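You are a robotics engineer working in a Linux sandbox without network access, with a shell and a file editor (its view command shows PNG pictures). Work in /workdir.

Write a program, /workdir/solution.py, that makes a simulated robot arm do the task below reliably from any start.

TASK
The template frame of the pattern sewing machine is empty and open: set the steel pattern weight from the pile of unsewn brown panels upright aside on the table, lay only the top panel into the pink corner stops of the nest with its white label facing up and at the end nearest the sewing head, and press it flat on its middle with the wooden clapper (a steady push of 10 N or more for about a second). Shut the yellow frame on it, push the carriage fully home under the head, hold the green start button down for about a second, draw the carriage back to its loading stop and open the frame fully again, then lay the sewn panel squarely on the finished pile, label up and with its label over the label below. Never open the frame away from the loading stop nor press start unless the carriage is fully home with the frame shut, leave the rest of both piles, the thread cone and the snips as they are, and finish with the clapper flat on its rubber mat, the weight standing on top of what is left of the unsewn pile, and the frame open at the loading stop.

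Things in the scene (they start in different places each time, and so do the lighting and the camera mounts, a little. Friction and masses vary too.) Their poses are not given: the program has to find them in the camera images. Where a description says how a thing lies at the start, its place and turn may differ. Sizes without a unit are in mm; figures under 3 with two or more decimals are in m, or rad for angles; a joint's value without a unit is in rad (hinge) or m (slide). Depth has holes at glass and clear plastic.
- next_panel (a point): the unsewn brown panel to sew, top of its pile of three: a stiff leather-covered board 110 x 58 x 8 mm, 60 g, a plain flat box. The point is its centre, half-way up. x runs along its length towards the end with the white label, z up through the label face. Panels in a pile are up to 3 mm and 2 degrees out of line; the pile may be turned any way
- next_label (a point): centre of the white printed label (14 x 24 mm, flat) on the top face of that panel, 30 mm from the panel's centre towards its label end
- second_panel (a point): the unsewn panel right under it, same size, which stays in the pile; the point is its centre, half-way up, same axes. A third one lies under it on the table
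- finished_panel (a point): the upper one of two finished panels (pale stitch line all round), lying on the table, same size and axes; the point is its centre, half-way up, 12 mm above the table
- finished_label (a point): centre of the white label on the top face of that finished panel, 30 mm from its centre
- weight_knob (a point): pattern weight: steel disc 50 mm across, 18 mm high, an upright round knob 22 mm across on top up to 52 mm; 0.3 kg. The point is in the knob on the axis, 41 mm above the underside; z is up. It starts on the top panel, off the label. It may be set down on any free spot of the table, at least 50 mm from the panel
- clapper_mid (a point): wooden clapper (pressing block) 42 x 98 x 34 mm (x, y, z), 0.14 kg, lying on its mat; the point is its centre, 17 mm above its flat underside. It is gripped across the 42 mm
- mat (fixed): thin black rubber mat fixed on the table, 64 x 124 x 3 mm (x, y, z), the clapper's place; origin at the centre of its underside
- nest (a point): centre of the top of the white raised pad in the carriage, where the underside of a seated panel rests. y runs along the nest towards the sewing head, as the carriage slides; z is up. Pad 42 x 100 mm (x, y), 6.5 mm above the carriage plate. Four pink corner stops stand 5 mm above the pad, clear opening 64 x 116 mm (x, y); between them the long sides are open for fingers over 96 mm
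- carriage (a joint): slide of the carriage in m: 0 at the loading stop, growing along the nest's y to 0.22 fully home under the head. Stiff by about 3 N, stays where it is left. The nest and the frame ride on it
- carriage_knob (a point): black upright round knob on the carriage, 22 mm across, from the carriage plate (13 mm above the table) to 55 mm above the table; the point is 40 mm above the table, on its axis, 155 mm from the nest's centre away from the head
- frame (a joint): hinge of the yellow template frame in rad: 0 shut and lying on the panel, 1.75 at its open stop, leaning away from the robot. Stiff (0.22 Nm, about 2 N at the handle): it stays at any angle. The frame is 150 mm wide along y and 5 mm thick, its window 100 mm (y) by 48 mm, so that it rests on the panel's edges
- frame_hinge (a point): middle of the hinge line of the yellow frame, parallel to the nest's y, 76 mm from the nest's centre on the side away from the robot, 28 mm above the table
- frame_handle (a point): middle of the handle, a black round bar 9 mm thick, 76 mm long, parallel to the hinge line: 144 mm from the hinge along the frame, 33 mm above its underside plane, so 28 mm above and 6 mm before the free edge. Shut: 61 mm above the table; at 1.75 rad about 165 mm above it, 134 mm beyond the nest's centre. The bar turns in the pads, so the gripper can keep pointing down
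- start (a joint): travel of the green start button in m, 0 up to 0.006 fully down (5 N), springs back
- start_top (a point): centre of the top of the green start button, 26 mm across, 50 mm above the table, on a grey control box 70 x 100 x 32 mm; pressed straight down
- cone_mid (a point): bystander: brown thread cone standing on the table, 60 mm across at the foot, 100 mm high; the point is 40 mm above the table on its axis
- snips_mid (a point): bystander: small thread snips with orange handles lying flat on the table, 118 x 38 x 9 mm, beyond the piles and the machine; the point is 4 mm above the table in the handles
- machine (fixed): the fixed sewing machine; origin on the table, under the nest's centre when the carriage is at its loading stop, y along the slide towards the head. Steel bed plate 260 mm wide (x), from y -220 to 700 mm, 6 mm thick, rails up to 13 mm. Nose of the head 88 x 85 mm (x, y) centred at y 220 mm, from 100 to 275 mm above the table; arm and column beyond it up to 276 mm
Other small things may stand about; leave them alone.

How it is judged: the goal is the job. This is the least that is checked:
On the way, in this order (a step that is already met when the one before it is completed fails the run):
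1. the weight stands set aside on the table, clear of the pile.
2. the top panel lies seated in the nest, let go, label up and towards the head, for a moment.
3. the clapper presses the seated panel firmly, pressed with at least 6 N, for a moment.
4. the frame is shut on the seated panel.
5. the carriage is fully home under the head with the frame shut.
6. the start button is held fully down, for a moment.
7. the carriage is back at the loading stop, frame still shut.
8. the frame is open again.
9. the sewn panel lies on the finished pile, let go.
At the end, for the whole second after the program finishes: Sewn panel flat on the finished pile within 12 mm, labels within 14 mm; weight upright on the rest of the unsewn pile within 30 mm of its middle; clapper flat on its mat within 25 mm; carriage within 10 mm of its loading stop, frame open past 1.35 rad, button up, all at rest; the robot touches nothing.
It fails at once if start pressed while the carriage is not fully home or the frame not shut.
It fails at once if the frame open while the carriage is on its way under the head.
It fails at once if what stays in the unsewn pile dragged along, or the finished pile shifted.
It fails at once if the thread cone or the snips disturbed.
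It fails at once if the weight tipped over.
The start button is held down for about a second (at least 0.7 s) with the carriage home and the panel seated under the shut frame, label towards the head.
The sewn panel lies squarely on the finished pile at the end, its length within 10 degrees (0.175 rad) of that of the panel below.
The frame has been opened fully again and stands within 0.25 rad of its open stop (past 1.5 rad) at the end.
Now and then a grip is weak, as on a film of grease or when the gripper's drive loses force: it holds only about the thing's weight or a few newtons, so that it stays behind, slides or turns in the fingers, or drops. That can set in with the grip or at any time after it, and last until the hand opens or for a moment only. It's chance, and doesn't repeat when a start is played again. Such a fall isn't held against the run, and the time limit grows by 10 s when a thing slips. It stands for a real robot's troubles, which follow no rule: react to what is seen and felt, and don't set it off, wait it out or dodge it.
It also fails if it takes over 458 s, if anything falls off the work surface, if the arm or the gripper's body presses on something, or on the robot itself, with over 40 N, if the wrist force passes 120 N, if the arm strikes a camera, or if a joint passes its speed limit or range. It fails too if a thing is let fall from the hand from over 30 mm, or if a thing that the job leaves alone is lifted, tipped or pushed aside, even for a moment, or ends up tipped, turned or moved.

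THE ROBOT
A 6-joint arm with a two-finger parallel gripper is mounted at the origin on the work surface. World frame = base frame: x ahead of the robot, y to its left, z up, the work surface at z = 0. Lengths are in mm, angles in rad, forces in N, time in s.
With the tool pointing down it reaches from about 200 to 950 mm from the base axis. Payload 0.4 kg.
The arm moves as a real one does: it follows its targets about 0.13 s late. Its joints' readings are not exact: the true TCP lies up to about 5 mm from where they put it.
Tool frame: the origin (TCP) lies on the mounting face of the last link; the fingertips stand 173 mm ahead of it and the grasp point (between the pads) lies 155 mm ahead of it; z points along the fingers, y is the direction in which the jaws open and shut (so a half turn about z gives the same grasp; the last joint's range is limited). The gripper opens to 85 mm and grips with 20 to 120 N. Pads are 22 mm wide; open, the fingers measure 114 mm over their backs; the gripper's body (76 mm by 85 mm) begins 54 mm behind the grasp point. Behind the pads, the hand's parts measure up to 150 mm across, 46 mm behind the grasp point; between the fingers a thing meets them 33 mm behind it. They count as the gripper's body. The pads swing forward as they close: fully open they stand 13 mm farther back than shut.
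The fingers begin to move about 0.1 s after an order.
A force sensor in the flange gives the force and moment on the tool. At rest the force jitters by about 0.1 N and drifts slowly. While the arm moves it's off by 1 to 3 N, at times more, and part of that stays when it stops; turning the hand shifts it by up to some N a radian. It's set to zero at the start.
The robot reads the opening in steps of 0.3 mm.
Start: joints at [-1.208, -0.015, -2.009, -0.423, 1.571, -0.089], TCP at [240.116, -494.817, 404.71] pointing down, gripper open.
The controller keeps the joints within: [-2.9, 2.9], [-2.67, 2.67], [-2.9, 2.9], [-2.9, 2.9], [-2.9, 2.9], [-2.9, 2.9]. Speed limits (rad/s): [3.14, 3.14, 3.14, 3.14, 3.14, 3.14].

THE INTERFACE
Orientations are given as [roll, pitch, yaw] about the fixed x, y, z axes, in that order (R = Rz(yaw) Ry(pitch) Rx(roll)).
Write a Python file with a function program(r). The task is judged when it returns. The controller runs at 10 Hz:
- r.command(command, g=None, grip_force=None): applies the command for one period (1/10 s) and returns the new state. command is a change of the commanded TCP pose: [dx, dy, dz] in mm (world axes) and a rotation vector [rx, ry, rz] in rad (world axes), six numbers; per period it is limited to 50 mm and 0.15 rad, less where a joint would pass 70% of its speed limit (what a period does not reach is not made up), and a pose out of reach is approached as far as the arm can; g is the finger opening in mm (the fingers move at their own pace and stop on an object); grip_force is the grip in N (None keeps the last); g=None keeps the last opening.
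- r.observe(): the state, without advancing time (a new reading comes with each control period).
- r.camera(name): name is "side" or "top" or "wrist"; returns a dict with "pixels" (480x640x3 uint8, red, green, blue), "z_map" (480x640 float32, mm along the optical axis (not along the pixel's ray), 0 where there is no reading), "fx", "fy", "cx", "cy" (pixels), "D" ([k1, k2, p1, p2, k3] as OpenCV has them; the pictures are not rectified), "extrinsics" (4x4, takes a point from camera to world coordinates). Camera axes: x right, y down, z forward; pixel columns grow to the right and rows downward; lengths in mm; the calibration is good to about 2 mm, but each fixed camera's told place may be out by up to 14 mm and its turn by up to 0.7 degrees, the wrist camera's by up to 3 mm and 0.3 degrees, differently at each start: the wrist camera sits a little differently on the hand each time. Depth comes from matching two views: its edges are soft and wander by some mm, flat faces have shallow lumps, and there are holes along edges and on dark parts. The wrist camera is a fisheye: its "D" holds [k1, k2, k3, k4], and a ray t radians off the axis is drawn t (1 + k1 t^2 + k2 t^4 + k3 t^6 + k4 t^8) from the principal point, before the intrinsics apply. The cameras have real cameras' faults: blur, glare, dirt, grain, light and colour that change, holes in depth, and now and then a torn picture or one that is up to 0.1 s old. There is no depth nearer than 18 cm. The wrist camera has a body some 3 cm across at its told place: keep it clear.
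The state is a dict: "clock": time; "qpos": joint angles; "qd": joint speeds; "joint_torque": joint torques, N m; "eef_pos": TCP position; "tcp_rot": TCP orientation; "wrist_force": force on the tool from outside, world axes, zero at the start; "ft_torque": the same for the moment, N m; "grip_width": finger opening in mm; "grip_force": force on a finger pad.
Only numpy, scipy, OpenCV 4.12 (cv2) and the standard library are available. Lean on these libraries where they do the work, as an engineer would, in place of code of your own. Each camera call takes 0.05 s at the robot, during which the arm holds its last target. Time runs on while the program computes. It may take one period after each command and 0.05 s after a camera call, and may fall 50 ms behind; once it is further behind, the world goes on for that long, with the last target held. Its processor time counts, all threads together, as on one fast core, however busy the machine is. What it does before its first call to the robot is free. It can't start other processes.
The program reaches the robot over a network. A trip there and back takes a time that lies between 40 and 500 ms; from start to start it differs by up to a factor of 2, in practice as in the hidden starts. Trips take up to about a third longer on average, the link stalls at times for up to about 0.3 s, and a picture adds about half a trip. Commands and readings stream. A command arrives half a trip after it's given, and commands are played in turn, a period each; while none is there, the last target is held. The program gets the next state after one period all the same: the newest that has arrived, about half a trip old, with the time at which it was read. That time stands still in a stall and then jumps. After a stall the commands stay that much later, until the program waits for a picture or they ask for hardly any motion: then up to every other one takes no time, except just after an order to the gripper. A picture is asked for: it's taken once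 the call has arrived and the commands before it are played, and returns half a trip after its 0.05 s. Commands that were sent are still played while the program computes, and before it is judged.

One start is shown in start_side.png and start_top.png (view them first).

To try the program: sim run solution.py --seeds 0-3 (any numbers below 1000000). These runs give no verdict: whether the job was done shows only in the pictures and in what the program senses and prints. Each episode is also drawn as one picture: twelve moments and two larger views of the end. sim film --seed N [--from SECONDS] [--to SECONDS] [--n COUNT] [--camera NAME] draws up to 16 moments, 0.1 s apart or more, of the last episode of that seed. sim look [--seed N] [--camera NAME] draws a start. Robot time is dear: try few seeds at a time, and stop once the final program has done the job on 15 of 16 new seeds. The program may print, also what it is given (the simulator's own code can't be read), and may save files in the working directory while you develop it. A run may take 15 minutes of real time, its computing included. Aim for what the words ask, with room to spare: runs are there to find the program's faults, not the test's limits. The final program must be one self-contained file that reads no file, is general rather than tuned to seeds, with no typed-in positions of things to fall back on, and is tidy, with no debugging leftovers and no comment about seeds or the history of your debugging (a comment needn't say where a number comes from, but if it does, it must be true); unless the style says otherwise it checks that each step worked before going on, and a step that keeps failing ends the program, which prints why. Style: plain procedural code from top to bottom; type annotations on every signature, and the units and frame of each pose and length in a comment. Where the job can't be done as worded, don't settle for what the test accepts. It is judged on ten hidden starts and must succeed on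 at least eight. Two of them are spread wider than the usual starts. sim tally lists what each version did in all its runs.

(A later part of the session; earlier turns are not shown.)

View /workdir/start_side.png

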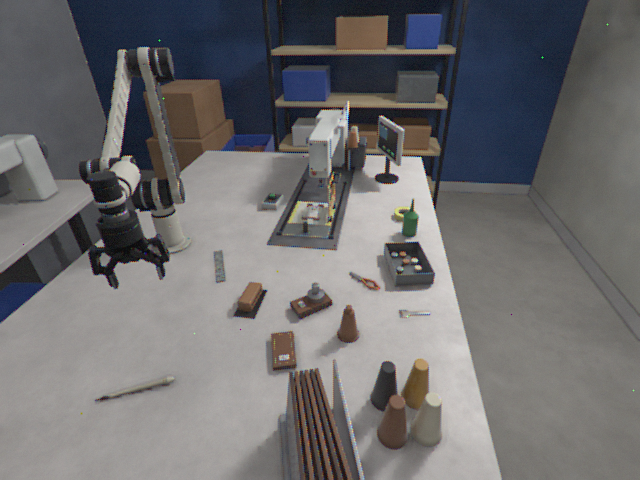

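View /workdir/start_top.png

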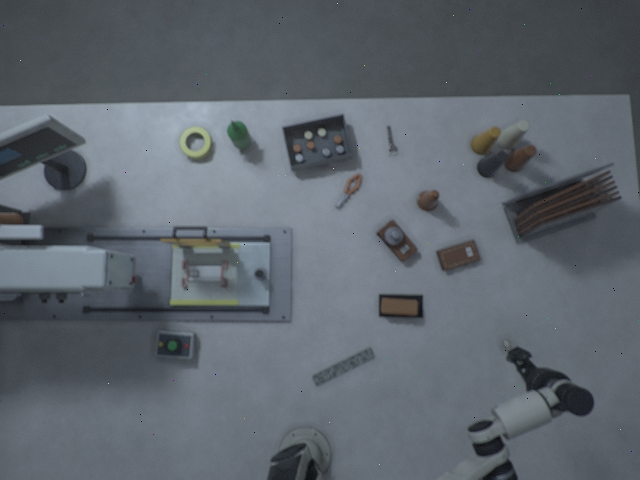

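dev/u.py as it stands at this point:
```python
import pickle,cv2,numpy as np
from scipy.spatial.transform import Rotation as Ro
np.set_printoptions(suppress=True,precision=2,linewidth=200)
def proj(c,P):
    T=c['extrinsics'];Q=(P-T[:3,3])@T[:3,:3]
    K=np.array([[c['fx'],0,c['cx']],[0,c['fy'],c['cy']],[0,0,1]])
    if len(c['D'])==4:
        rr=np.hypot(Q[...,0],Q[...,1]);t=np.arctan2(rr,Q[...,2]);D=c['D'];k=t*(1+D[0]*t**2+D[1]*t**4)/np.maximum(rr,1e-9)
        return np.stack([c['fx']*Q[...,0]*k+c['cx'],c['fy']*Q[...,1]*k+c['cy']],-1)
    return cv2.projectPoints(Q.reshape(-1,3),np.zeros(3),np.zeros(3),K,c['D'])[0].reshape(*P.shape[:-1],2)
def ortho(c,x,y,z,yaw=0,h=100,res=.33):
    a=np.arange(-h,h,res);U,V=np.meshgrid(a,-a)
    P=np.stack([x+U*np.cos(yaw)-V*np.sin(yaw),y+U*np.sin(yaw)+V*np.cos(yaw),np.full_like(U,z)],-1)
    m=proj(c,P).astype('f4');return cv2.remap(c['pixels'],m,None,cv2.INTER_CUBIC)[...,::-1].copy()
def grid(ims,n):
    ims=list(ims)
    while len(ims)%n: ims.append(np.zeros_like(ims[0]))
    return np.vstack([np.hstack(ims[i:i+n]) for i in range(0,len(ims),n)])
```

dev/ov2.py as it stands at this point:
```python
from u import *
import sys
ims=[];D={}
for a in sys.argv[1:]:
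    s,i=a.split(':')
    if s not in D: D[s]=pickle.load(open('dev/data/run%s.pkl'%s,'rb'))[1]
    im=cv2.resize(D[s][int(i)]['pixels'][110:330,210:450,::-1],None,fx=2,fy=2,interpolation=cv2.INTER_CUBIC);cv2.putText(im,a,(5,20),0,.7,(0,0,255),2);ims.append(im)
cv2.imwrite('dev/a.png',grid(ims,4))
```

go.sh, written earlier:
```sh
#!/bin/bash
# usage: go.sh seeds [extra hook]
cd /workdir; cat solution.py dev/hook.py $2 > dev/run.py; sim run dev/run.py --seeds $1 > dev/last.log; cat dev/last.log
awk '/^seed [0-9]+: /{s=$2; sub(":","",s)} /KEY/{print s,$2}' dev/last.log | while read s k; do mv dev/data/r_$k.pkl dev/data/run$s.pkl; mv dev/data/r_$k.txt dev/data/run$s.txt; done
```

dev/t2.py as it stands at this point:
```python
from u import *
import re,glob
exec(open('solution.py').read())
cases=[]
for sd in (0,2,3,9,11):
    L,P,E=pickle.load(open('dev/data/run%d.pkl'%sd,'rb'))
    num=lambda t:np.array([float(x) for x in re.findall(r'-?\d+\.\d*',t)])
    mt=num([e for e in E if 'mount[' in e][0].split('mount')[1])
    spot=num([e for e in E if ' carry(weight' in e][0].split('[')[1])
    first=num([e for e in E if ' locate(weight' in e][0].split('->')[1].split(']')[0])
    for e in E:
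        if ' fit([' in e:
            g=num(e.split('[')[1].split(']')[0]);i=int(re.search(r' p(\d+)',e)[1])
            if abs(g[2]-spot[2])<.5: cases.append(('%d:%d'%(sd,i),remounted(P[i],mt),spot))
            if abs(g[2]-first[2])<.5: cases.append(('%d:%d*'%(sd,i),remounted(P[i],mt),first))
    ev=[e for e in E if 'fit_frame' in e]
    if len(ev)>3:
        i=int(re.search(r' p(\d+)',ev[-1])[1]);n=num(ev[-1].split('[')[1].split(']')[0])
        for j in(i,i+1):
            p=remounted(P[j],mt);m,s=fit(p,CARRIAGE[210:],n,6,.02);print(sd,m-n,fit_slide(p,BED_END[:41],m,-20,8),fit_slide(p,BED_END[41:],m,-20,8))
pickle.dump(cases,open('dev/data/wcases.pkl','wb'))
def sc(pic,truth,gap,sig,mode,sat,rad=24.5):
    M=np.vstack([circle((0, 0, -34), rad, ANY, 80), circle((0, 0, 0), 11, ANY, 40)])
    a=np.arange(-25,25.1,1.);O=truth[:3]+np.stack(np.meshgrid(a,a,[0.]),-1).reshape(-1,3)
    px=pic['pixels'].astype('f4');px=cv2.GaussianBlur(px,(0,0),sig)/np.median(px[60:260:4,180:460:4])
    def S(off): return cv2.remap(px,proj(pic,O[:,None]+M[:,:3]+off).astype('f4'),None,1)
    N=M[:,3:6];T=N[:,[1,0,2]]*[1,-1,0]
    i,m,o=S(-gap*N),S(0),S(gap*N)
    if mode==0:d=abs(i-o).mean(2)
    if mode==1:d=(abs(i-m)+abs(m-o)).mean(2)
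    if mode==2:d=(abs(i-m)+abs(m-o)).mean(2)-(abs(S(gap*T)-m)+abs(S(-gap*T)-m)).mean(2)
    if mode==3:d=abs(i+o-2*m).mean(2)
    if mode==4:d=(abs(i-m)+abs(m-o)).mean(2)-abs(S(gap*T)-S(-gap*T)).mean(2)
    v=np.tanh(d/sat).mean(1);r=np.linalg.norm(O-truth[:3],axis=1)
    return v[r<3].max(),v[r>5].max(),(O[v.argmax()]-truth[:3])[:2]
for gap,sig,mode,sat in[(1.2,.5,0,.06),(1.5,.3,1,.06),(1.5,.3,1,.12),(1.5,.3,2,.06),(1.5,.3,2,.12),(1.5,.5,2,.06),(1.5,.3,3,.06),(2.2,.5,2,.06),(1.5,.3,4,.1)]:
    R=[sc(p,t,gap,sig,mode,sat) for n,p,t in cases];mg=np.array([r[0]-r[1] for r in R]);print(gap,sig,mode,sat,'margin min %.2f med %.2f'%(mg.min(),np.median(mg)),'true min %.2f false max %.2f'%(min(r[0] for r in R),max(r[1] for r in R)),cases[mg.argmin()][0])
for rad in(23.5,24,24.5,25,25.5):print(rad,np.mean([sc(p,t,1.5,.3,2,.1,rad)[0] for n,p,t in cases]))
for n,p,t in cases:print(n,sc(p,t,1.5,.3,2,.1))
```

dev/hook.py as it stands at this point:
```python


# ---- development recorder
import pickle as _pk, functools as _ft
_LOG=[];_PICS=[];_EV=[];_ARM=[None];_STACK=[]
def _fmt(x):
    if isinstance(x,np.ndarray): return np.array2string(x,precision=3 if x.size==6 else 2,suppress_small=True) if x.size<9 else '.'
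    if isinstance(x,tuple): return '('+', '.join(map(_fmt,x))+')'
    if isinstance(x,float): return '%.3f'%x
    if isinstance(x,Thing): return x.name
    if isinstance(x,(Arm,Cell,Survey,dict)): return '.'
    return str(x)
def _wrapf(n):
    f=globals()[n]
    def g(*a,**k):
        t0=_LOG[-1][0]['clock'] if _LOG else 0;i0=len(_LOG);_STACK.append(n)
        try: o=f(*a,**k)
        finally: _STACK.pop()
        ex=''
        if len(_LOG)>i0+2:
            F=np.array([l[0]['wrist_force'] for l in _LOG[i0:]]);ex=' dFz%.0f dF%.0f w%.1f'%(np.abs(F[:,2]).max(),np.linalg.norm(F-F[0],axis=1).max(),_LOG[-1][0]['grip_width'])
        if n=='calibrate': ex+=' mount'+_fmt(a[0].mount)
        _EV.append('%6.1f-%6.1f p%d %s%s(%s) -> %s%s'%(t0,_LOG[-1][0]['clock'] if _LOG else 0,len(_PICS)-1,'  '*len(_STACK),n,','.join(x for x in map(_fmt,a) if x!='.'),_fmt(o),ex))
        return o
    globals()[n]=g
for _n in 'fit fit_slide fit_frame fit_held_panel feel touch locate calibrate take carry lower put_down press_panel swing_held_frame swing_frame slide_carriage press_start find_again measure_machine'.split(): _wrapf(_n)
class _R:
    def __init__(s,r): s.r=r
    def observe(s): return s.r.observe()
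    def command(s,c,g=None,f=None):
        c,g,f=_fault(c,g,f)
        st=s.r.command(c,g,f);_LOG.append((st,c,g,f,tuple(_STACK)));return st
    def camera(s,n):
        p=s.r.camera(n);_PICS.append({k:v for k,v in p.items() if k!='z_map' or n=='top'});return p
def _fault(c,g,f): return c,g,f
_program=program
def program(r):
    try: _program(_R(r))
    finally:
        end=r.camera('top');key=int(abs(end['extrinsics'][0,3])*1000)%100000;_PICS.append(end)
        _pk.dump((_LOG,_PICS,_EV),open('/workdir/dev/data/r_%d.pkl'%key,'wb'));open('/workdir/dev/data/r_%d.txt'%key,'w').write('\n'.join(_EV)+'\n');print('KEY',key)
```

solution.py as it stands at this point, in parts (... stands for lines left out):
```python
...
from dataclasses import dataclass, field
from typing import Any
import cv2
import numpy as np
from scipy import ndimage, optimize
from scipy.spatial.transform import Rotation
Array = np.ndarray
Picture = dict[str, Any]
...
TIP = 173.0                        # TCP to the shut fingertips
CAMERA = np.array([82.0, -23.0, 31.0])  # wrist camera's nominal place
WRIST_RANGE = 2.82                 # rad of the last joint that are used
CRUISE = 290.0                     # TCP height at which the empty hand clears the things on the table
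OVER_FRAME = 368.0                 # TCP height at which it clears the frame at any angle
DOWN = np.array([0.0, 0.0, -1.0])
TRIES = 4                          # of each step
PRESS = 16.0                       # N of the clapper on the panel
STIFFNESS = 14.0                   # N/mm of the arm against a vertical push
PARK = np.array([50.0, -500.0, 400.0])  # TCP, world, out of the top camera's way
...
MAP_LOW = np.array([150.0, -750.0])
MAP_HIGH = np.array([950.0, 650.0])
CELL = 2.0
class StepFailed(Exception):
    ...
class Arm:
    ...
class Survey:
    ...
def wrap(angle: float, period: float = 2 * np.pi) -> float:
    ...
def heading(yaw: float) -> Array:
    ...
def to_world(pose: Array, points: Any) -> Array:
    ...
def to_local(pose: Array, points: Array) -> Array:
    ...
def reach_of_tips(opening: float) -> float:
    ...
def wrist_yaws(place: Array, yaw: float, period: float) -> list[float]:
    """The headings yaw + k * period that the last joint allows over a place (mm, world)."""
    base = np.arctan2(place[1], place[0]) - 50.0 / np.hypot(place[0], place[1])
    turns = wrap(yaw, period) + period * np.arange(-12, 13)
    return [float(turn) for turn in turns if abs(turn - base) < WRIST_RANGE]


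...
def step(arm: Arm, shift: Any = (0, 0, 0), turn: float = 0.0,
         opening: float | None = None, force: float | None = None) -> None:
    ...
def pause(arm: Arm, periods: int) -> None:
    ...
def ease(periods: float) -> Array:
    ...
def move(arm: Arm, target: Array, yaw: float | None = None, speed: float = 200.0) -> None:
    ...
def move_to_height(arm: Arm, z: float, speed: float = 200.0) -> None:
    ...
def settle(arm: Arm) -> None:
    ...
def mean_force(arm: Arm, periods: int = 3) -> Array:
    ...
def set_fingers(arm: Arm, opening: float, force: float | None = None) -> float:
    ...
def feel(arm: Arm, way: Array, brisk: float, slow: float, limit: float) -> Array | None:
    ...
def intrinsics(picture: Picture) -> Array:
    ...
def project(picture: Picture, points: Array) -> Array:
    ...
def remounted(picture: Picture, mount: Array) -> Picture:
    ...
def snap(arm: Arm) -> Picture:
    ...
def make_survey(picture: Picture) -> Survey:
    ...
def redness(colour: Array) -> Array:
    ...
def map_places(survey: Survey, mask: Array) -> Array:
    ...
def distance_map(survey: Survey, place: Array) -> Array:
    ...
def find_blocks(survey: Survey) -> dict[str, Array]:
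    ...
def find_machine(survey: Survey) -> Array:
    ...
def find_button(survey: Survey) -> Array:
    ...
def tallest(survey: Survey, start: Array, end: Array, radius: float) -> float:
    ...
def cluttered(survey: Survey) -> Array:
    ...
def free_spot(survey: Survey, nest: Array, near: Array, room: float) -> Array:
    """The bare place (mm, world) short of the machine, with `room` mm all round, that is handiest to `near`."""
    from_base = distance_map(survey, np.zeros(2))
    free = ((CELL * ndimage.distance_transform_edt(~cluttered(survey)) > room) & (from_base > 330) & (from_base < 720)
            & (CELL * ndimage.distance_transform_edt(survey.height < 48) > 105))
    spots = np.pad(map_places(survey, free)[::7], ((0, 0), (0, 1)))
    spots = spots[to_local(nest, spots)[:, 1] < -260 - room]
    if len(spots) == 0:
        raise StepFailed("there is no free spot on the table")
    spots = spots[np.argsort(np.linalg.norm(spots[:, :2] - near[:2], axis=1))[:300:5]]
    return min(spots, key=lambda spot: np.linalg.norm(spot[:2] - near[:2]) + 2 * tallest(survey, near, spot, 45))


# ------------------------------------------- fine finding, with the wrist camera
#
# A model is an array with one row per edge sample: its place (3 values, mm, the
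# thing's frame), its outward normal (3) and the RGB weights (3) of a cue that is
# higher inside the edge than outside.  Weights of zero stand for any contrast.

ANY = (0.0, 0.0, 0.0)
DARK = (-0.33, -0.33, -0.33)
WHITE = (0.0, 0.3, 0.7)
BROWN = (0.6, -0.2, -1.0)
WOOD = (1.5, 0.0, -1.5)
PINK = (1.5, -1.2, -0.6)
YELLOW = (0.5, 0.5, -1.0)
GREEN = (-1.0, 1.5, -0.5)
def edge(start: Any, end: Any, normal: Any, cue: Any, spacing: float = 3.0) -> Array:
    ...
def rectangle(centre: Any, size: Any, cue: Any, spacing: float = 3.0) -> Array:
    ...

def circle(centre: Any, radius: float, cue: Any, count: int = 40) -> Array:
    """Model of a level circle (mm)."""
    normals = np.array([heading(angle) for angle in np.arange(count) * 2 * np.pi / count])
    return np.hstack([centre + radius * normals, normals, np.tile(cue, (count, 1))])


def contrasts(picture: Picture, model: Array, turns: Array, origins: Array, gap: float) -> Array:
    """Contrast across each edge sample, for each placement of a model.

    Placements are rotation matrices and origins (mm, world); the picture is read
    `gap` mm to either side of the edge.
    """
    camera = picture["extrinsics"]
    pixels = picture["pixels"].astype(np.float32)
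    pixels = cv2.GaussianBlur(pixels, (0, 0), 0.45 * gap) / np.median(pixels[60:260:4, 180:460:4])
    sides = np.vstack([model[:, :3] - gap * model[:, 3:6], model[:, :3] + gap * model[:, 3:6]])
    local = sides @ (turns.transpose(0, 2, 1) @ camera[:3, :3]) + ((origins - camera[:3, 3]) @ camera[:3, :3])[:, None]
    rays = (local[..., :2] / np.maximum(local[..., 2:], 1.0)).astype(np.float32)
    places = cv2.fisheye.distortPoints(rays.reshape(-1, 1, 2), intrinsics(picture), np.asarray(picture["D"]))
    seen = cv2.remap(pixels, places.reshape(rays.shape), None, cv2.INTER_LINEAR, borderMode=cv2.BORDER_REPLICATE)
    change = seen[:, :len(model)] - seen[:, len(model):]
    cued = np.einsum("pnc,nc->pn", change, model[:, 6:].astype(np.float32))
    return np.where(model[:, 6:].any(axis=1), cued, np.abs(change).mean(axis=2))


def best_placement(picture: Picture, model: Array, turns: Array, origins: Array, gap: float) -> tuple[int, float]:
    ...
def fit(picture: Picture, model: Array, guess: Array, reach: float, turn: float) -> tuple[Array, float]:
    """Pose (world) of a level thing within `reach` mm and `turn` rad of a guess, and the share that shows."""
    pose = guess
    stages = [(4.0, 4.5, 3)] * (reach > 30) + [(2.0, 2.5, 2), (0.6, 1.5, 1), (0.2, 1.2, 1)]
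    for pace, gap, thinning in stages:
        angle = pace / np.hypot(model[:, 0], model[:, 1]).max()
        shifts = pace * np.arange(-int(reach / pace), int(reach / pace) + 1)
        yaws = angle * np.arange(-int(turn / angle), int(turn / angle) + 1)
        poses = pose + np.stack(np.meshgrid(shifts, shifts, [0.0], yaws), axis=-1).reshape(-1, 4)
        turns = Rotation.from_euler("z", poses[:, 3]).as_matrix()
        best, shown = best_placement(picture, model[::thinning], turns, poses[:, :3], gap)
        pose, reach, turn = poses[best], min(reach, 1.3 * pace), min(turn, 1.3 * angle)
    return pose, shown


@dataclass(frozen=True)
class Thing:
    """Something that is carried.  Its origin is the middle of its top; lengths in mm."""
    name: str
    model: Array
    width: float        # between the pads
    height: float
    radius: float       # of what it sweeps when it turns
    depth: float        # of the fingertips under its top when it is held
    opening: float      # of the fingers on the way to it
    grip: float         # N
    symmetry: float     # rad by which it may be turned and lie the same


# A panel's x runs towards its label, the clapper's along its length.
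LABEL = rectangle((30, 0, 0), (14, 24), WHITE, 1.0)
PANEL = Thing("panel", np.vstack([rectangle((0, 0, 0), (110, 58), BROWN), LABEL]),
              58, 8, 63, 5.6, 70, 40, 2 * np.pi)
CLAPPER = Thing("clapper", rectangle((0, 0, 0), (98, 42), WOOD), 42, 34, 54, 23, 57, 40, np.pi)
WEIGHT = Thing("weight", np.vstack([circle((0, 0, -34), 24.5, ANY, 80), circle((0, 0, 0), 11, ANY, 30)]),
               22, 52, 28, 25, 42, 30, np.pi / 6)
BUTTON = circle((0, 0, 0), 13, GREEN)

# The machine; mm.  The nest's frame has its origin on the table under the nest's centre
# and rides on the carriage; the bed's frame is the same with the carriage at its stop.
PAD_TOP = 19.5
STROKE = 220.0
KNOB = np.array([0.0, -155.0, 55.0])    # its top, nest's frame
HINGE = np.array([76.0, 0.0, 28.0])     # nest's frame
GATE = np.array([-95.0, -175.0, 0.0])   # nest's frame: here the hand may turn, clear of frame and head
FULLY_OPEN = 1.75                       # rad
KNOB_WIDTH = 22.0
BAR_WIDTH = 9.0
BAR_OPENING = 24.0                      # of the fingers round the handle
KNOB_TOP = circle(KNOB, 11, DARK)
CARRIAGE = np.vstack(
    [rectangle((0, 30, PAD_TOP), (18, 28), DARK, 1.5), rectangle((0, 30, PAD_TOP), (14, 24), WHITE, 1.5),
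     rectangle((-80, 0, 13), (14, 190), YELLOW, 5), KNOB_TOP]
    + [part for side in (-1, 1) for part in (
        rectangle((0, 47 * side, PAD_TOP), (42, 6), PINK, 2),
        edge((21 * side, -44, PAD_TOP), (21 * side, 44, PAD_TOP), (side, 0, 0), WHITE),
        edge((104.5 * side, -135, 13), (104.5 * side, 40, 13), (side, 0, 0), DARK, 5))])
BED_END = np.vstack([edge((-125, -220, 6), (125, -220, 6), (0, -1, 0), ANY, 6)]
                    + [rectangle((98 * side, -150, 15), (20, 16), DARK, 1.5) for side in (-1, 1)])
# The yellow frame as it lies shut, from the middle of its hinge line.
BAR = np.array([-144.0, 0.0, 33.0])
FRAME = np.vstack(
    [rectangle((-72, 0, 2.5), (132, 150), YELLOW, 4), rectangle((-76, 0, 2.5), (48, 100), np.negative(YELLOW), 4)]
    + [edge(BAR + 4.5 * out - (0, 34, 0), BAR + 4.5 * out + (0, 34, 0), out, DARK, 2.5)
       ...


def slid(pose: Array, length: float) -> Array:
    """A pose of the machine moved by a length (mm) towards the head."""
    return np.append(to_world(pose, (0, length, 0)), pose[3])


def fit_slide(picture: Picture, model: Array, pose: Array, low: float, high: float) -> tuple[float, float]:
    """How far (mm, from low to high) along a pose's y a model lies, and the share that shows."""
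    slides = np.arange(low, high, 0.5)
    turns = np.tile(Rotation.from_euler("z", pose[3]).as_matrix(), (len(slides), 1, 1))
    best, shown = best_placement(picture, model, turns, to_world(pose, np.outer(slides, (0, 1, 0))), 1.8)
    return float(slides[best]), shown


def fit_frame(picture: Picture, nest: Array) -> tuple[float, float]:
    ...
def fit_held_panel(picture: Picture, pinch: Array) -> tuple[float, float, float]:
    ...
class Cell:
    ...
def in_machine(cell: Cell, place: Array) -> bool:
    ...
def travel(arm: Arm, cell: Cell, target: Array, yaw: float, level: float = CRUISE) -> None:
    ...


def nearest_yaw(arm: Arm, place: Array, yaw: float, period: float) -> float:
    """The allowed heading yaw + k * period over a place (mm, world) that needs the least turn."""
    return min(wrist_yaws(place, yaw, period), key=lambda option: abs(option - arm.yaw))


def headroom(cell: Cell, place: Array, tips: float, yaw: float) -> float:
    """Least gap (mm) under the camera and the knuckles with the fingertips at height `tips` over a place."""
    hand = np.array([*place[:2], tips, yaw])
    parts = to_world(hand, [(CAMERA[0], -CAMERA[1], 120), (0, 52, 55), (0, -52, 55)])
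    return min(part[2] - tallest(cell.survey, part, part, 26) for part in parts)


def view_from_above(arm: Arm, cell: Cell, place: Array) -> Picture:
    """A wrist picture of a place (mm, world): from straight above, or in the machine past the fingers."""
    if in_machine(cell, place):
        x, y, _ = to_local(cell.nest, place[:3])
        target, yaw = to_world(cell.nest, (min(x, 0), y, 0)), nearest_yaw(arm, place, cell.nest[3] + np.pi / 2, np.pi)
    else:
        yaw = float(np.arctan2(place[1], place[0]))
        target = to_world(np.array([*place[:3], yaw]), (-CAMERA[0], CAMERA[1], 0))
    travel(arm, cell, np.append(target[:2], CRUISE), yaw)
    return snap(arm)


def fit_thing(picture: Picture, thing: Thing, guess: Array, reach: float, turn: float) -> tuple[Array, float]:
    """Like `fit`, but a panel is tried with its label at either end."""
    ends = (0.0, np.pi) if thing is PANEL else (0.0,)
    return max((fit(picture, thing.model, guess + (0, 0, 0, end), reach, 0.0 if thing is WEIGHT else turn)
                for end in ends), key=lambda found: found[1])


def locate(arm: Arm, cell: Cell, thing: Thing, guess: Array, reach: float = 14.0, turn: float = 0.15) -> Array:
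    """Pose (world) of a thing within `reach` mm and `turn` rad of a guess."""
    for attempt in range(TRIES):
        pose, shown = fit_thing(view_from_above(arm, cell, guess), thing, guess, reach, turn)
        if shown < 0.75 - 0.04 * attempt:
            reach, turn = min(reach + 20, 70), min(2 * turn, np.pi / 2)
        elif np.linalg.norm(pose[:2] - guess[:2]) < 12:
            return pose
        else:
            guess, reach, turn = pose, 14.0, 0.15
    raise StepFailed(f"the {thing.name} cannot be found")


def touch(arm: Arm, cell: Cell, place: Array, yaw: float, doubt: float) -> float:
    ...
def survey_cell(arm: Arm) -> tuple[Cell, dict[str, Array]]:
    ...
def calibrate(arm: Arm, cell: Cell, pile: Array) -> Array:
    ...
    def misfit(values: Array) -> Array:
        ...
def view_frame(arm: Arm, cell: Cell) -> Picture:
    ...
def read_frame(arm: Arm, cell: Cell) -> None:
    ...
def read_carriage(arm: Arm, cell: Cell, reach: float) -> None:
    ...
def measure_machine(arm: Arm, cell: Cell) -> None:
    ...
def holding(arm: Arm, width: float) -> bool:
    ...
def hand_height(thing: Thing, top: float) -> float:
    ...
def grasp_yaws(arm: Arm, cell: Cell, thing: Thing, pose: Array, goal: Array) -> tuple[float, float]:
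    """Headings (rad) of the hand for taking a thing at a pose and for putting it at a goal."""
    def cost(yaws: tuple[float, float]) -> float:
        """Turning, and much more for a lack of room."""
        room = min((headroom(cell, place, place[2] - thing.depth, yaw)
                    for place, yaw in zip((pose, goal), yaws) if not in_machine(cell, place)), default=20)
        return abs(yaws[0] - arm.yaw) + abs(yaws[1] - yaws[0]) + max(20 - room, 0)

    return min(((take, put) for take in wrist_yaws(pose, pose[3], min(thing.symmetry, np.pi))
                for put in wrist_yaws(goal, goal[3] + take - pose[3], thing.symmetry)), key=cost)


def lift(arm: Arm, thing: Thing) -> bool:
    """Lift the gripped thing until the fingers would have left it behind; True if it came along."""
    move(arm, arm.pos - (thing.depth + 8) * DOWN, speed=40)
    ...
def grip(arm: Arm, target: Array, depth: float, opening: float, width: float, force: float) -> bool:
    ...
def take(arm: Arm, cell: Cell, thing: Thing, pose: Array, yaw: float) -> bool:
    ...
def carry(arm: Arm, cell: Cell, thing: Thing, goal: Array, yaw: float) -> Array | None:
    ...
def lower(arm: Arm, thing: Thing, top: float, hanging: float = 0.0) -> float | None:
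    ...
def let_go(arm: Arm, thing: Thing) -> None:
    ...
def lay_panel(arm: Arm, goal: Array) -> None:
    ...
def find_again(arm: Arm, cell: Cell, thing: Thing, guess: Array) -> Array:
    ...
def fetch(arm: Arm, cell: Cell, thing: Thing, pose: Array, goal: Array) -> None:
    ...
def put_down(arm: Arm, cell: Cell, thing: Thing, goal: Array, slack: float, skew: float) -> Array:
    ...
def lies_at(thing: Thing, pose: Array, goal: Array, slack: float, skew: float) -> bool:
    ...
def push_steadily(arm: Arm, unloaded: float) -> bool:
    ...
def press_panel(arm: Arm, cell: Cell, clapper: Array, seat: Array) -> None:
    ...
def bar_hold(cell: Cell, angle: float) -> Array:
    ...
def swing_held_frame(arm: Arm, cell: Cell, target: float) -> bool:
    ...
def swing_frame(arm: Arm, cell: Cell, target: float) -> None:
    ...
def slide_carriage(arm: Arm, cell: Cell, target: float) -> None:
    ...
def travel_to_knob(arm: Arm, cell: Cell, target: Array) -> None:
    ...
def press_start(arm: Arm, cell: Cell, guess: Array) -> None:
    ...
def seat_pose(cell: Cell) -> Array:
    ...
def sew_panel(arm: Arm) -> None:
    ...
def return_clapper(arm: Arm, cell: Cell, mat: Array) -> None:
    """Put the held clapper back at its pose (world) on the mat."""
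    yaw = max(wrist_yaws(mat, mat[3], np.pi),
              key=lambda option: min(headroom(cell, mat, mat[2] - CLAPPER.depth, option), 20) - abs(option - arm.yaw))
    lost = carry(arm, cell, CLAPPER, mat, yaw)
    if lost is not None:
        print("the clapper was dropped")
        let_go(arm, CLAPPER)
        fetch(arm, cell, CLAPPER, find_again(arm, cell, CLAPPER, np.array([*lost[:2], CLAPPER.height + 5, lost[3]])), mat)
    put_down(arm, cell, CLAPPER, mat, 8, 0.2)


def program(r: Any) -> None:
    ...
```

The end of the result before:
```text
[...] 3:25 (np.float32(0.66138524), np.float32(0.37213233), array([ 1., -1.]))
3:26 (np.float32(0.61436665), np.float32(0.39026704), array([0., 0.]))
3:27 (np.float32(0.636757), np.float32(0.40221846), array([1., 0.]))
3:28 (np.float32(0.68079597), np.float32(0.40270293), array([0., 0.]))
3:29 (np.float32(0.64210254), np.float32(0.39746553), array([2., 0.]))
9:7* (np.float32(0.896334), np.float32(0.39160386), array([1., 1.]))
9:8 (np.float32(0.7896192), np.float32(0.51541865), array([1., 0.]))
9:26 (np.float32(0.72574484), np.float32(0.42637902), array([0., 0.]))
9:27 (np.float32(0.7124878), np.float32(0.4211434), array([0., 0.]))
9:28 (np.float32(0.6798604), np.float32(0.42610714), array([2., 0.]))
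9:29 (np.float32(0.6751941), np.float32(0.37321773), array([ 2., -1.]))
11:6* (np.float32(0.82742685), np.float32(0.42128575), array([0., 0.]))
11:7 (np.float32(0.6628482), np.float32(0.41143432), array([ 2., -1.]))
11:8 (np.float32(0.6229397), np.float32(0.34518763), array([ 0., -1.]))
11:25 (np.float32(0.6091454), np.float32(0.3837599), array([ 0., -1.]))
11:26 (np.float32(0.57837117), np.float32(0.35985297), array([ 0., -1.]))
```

```bash
cd /workdir; cat > dev/ed.py <<'E'
s=open('/workdir/solution.py').read()
def rep(a,b):
    global s
    assert s.count(a)==1,(s.count(a),a)
    s=s.replace(a,b)
def body(start,end,new):
    global s
    a=s.index(start);b=s.index(end,a);s=s[:a]+new+s[b:]
def save(): open('/workdir/solution.py','w').write(s)
E
python3 - <<'E'
exec(open('dev/ed.py').read())
rep("# higher inside the edge than outside.  Weights of zero stand for any contrast.\n\nANY = (0.0, 0.0, 0.0)\n","# higher inside the edge than outside.\n\n")
body("def contrasts(","def fit(",'''def colours_at(picture: Picture, places: Array, turns: Array, origins: Array, blur: float) -> Array:
    """RGB, as a share of the usual brightness, at a thing's places (mm, its frame) for each placement.

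    Placements are rotation matrices and origins (mm, world); `blur` is in pixels.
    """
    camera = picture["extrinsics"]
    pixels = picture["pixels"].astype(np.float32)
    pixels = cv2.GaussianBlur(pixels, (0, 0), blur) / np.median(pixels[60:260:4, 180:460:4])
    local = places @ (turns.transpose(0, 2, 1) @ camera[:3, :3]) + ((origins - camera[:3, 3]) @ camera[:3, :3])[:, None]
    rays = (local[..., :2] / np.maximum(local[..., 2:], 1.0)).astype(np.float32)
    drawn = cv2.fisheye.distortPoints(rays.reshape(-1, 1, 2), intrinsics(picture), np.asarray(picture["D"]))
    return np.vstack([cv2.remap(pixels, part, None, cv2.INTER_LINEAR, borderMode=cv2.BORDER_REPLICATE)
                      for part in np.array_split(drawn.reshape(rays.shape), len(rays) // 30000 + 1)])


def best_placement(picture: Picture, model: Array, turns: Array, origins: Array, gap: float) -> tuple[int, float]:
    """Index of the placement that fits best, and the share of its edges that show.

    The picture is read `gap` mm to either side of each edge.
    """
    sides = np.vstack([model[:, :3] - gap * model[:, 3:6], model[:, :3] + gap * model[:, 3:6]])
    inside, outside = np.split(colours_at(picture, sides, turns, origins, 0.45 * gap), 2, axis=1)
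    contrast = np.einsum("pnc,nc->pn", inside - outside, model[:, 6:].astype(np.float32))
    best = int(np.arcsinh(contrast / 0.06).sum(axis=1).argmax())
    return best, float(np.mean(contrast[best] > 0.03))


''')
rep("def fit_slide(",'''def fit_weight(picture: Picture, guess: Array, reach: float) -> tuple[Array, float]:
    """Pose (world) of the weight within `reach` mm of a guess, and how clearly it stands out (0 to 1).

    Steel may be lighter or darker than what it stands on, so its rims are told from
    shadows by being sharp across and even along.
    """
    rim, across = WEIGHT.model[:, :3], 1.5 * WEIGHT.model[:, 3:6]
    along = np.cross(across, DOWN)
    places = np.vstack([rim - across, rim, rim + across, rim - along, rim + along])
    shifts = np.arange(-reach, reach + 0.1, 1.0)
    origins = guess[:3] + np.stack(np.meshgrid(shifts, shifts, [0.0]), axis=-1).reshape(-1, 3)
    turns = np.broadcast_to(np.eye(3), (len(origins), 3, 3))
    inner, middle, outer, left, right = np.split(colours_at(picture, places, turns, origins, 0.3), 5, axis=1)
    sharpness = (abs(inner - middle) + abs(middle - outer) - abs(left - right)).mean(axis=2)
    score = np.tanh(sharpness / 0.1).mean(axis=1)
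    elsewhere = np.linalg.norm(origins - origins[score.argmax()], axis=1) > 5
    centre = np.average(origins[~elsewhere], axis=0, weights=np.maximum(score[~elsewhere] - 0.85 * score.max(), 0))
    return np.append(centre, guess[3]), float(min((score.max() - score[elsewhere].max()) / 0.12, 1.0))


def fit_slide(''')
rep("circle((0, 0, -34), 24.5, ANY, 80), circle((0, 0, 0), 11, ANY, 30)","circle((0, 0, -34), 25, WHITE, 80), circle((0, 0, 0), 11, WHITE)")
rep("edge((-125, -220, 6), (125, -220, 6), (0, -1, 0), ANY, 6)","edge((-125, -222, 6), (125, -222, 6), (0, -1, 0), DARK, 6)")
rep("98 * side, -150, 15","98 * side, -152, 15")
body("def fit_thing(","def locate(",'''def fit_thing(picture: Picture, thing: Thing, guess: Array, reach: float, turn: float) -> tuple[Array, float]:
    """Pose (world) of a thing near a guess and how well it shows; a panel's label may be at either end."""
    if thing is WEIGHT:
        return fit_weight(picture, guess, reach)
    ends = (0.0, np.pi) if thing is PANEL else (0.0,)
    poses, shares = zip(*(fit(picture, thing.model, guess + (0, 0, 0, end), reach, turn) for end in ends))
    return poses[np.argmax(shares)], max(shares)


''')
rep('''    return min(wrist_yaws(place, yaw, period), key=lambda option: abs(option - arm.yaw))''','''    options = wrist_yaws(place, yaw, period)
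    return options[np.argmin(np.abs(np.subtract(options, arm.yaw)))]''')
rep('''    return min(spots, key=lambda spot: np.linalg.norm(spot[:2] - near[:2]) + 2 * tallest(survey, near, spot, 45))''','''    return spots[np.argmin([np.linalg.norm(spot[:2] - near[:2]) + 2 * tallest(survey, near, spot, 45) for spot in spots])]''')
rep('''    yaw = max(wrist_yaws(mat, mat[3], np.pi),
              key=lambda option: min(headroom(cell, mat, mat[2] - CLAPPER.depth, option), 20) - abs(option - arm.yaw))
''','''    options = wrist_yaws(mat, mat[3], np.pi)
    yaw = options[np.argmin([abs(option - arm.yaw) + cramp(cell, CLAPPER, mat, option) for option in options])]
''')
body("def headroom(","def view_from_above(",'''def cramp(cell: Cell, thing: Thing, pose: Array, yaw: float) -> float:
    """By how many mm the camera or the knuckles lack room when the hand holds a thing at a pose (world)."""
    if in_machine(cell, pose):
        return 0.0
    fingertips = np.array([*pose[:2], pose[2] - thing.depth, yaw])
    parts = to_world(fingertips, [(CAMERA[0], -CAMERA[1], 120), (0, 52, 55), (0, -52, 55)])
    return max(0.0, *(tallest(cell.survey, part, part, 26) + 20 - part[2] for part in parts))


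''')
body("    def cost(yaws","def lift(",'''    options = [(take, put) for take in wrist_yaws(pose, pose[3], min(thing.symmetry, np.pi))
               for put in wrist_yaws(goal, goal[3] + take - pose[3], thing.symmetry)]
    at_pose = {take: cramp(cell, thing, pose, take) for take in {take for take, _ in options}}
    at_goal = {put: cramp(cell, thing, goal, put) for put in {put for _, put in options}}
    return options[np.argmin([abs(take - arm.yaw) + abs(put - take) + at_pose[take] + at_goal[put]
                              for take, put in options])]


''')
rep("for take in wrist_yaws(pose, pose[3], min(thing.symmetry, np.pi))\n               for put in wrist_yaws(goal, goal[3] + take - pose[3], thing.symmetry)]","for take in wrist_yaws(pose, pose[3], min(thing.symmetry, np.pi))\n               for put in wrist_yaws(goal, goal[3] + take - pose[3], thing.symmetry)]")
a=s.index("    options = [(take, put)");b=s.index("def lift(")
s=s[:a]+s[a:b].replace("take","first").replace("put","last")+s[b:]
rep("return [float(turn) for turn in turns","return [round(float(turn), 6) for turn in turns")
save()
E
sed -i 's/fit fit_slide/fit fit_weight fit_slide/' dev/hook.py
cat > dev/t3.py <<'E'
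from u import *
import time
exec(open('solution.py').read())
for n,p,t in pickle.load(open('dev/data/wcases.pkl','rb')):
    t0=time.process_time();q,s=fit_weight(p,t+[5,-6,0,0],14);q2,s2=fit_weight(p,t+[5,-6,0,0],44);print(n,(q-t)[:2],s,(q2-t)[:2],s2,'absent',round(fit_weight(p,t+[-60,60,0,0],14)[1],2),round(time.process_time()-t0,2))
E
python3 dev/t3.py; time dev/go.sh 0,3,5,6
```

```text
0:7* [ 0.17 -0.43] 1.0 [ 0.17 -0.43] 1.0 absent 0.21 0.89
seed 0: ran (67.2 s, 2.44 s of it while the program computed)
  peaks (forces smoothed over 0.04 s; joint_speed as a share of its limit): {'wrist_N': 18.34, 'joint_speed': 0.42}
  printed:
    weight set aside
    Given up: the carriage cannot be seen.
    KEY 56856
seed 3: ran (284.94 s, 0.9 s of it while the program computed)
  peaks (forces smoothed over 0.04 s; joint_speed as a share of its limit): {'wrist_N': 28.01, 'joint_speed': 0.57}
  printed:
    weight set aside
    panel seated
    panel pressed
    panel sewn
    panel on the finished pile
    weight back on the pile
    KEY 59998
seed 5: ran (64.48 s, 1.29 s of it while the program computed)
  peaks (forces smoothed over 0.04 s; joint_speed as a share of its limit): {'wrist_N': 16.02, 'joint_speed': 0.42}
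  printed:
    weight set aside
    Given up: the frame cannot be seen.
    KEY 43563
seed 6: ran (66.03 s, 1.45 s of it while the program computed)
  peaks (forces smoothed over 0.04 s; joint_speed as a share of its limit): {'wrist_N': 14.78, 'joint_speed': 0.44}
  printed:
    weight set aside
    Given up: the frame cannot be seen.
    KEY 67193
seed 0 drawn, picture: /workdir/pics/film_31_0.png
seed 3 drawn, picture: /workdir/pics/film_31_3.png
seed 5 drawn, picture: /workdir/pics/film_31_5.png
seed 6 drawn, picture: /workdir/pics/film_31_6.png
4 run
Traceback (most recent call last):
  File "/workdir/dev/t3.py", line 5, in <module>
    t0=time.process_time();q,s=fit_weight(p,t+[5,-6,0,0],14);q2,s2=fit_weight(p,t+[5,-6,0,0],44);print(n,(q-t)[:2],s,(q2-t)[:2],s2,'absent',round(fit_weight(p,t+[-60,60,0,0],14)[1],2),round(time.process_time()-t0,2))
                                            ~^~~~~~~~~~~
ValueError: operands could not be broadcast together with shapes (6,) (4,) 

real	6m52.055s
user	0m0.061s
sys	0m0.018s
```

```bash
cd /workdir; sed -i 's/    t0=time/    t=t[:4];t0=time/' dev/t3.py; python3 dev/t3.py; for s in 0 5 6; do tail -n 9 dev/data/run$s.txt; echo; done;  python3 dev/ov2.py 0:-2 0:-3 5:-2 6:-2
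```

View /workdir/dev/a.png

```text
0:7* [ 0.17 -0.43] 1.0 [ 0.17 -0.43] 1.0 absent 0.21 0.96
0:8 [ 1.51 -0.44] 1.0 [ 1.51 -0.44] 1.0 absent 0.37 0.62
0:9 [ 0.57 -0.47] 1.0 [ 0.57 -0.47] 1.0 absent 0.11 0.63
0:10 [ 0.58 -0.15] 1.0 [ 0.58 -0.15] 1.0 absent 0.13 0.71
0:11 [ 0.53 -0.18] 1.0 [ 0.53 -0.18] 1.0 absent 0.07 0.46
0:12 [ 0.55 -0.15] 1.0 [ 0.55 -0.15] 1.0 absent 0.17 0.45
2:7* [ 0.88 -0.02] 1.0 [ 0.88 -0.02] 1.0 absent 0.07 0.44
2:8 [ 1.38 -0.81] 1.0 [ 1.38 -0.81] 1.0 absent 0.09 0.44
2:25 [ 0.61 -0.73] 1.0 [ 0.61 -0.73] 1.0 absent 0.26 0.44
3:6* [-0.42  0.37] 1.0 [-0.42  0.37] 1.0 absent 0.11 0.57
3:7 [0.52 0.24] 1.0 [0.52 0.24] 1.0 absent 0.22 0.47
3:24 [ 0.34 -0.01] 1.0 [ 0.34 -0.01] 1.0 absent 0.36 0.45
3:25 [ 0.31 -0.4 ] 1.0 [ 0.31 -0.4 ] 1.0 absent 0.4 0.44
3:26 [ 0.35 -0.12] 1.0 [ 0.35 -0.12] 1.0 absent 0.47 0.44
3:27 [0.09 0.52] 1.0 [0.09 0.52] 1.0 absent 0.6 0.58
3:28 [0.72 0.21] 1.0 [0.72 0.21] 1.0 absent 0.59 0.48
3:29 [1.11 0.32] 1.0 [1.11 0.32] 1.0 absent 0.46 0.45
9:7* [0.44 0.45] 1.0 [0.44 0.45] 1.0 absent 0.04 0.57
9:8 [ 1.75 -0.27] 1.0 [ 1.75 -0.27] 1.0 absent 0.7 0.66
9:26 [ 0.84 -0.27] 1.0 [ 0.84 -0.27] 1.0 absent 0.07 0.45
9:27 [ 0.79 -0.32] 1.0 [ 0.79 -0.32] 1.0 absent 0.07 0.47
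9:28 [ 1.34 -0.63] 1.0 [ 1.34 -0.63] 1.0 absent 0.09 0.49
9:29 [ 1.88 -0.15] 1.0 [ 1.88 -0.15] 1.0 absent 0.12 0.47
11:6* [ 0.01 -0.18] 1.0 [ 0.01 -0.18] 1.0 absent 0.03 0.61
11:7 [ 2.07 -0.99] 1.0 [ 2.07 -0.99] 1.0 absent 0.28 0.64
11:8 [ 1.13 -0.98] 1.0 [ 1.13 -0.98] 1.0 absent 0.05 0.57
11:25 [ 0.67 -0.94] 1.0 [ 0.67 -0.94] 1.0 absent 0.07 0.48
11:26 [ 0.7  -0.96] 1.0 [ 0.7  -0.96] 1.0 absent 0.1 0.56
  44.1-  53.8 p8 put_down(weight,[ 603.88 -344.65   49.67    0.  ],15,3.142) -> [ 605.12 -345.05   49.67    0.  ] dFz6 dF11 w42.0
  60.2-  60.2 p10   fit([543.88 165.35  -2.33  -0.1 ],24,0.096) -> ([539.48 163.15  -2.33  -0.09], 0.275)
  60.2-  60.2 p10   fit_slide([539.48 163.15  -2.33  -0.09],-70,8) -> (-24.500, 0.827)
  61.9-  61.9 p11   fit([543.88 165.35  -2.33  -0.1 ],24,0.096) -> ([539.28 163.15  -2.33  -0.09], 0.275)
  61.9-  61.9 p11   fit_slide([539.28 163.15  -2.33  -0.09],-70,8) -> (-24.500, 0.827)
  63.2-  63.2 p12   fit([543.88 165.35  -2.33  -0.1 ],24,0.096) -> ([539.48 163.15  -2.33  -0.09], 0.280)
  63.2-  63.2 p12   fit_slide([539.48 163.15  -2.33  -0.09],-70,8) -> (-24.500, 0.827)
  64.8-  64.8 p13   fit([543.88 165.35  -2.33  -0.1 ],24,0.096) -> ([539.28 163.15  -2.33  -0.09], 0.278)
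  64.8-  64.8 p13   fit_slide([539.28 163.15  -2.33  -0.09],-70,8) -> (-24.500, 0.827)

  41.1-  47.4 p6   lower(weight,49.465) -> 0.253 dFz7 dF10 w20.9
  50.0-  50.0 p7   fit_weight([ 329.56 -398.54   49.47    0.  ],14) -> ([ 331.14 -398.34   49.47    0.  ], 1.000)
  41.1-  50.0 p7 put_down(weight,[ 329.56 -398.54   49.47    0.  ],15,3.142) -> [ 331.14 -398.34   49.47    0.  ] dFz9 dF11 w42.0
  57.1-  57.1 p9   fit([543.56 327.46  -2.53  -0.03],24,0.096) -> ([539.56 325.66  -2.53  -0.05], 0.863)
  57.1-  57.1 p9   fit_slide([539.56 325.66  -2.53  -0.05],-70,8) -> (-28.500, 0.805)
  58.8-  58.8 p10   fit_frame([539.56 325.66  -2.53  -0.05]) -> (1.322, 0.165)
  60.0-  60.0 p11   fit_frame([539.56 325.66  -2.53  -0.05]) -> (1.322, 0.165)
  61.2-  61.2 p12   fit_frame([539.56 325.66  -2.53  -0.05]) -> (1.322, 0.168)
  62.4-  62.4 p13   fit_frame([539.56 325.66  -2.53  -0.05]) -> (1.322, 0.168)

  42.3-  48.8 p6   lower(weight,49.572) -> 0.387 dFz5 dF9 w20.9
  51.4-  51.4 p7   fit_weight([ 345.31 -380.8    49.57    0.  ],14) -> ([ 346.28 -381.39   49.57    0.  ], 1.000)
  42.3-  51.4 p7 put_down(weight,[ 345.31 -380.8    49.57    0.  ],15,3.142) -> [ 346.28 -381.39   49.57    0.  ] dFz8 dF12 w42.0
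  58.1-  58.1 p9   fit([505.31 273.2   -2.43   0.  ],24,0.096) -> ([507.91 272.6   -2.43  -0.02], 0.890)
  58.1-  58.1 p9   fit_slide([507.91 272.6   -2.43  -0.02],-70,8) -> (-13.500, 0.812)
  60.0-  60.0 p10   fit_frame([507.91 272.6   -2.43  -0.02]) -> (1.474, 0.276)
  61.3-  61.3 p11   fit_frame([507.91 272.6   -2.43  -0.02]) -> (1.458, 0.193)
  62.6-  62.6 p12   fit_frame([507.91 272.6   -2.43  -0.02]) -> (1.462, 0.193)
  63.9-  63.9 p13   fit_frame([507.91 272.6   -2.43  -0.02]) -> (1.474, 0.276)
```

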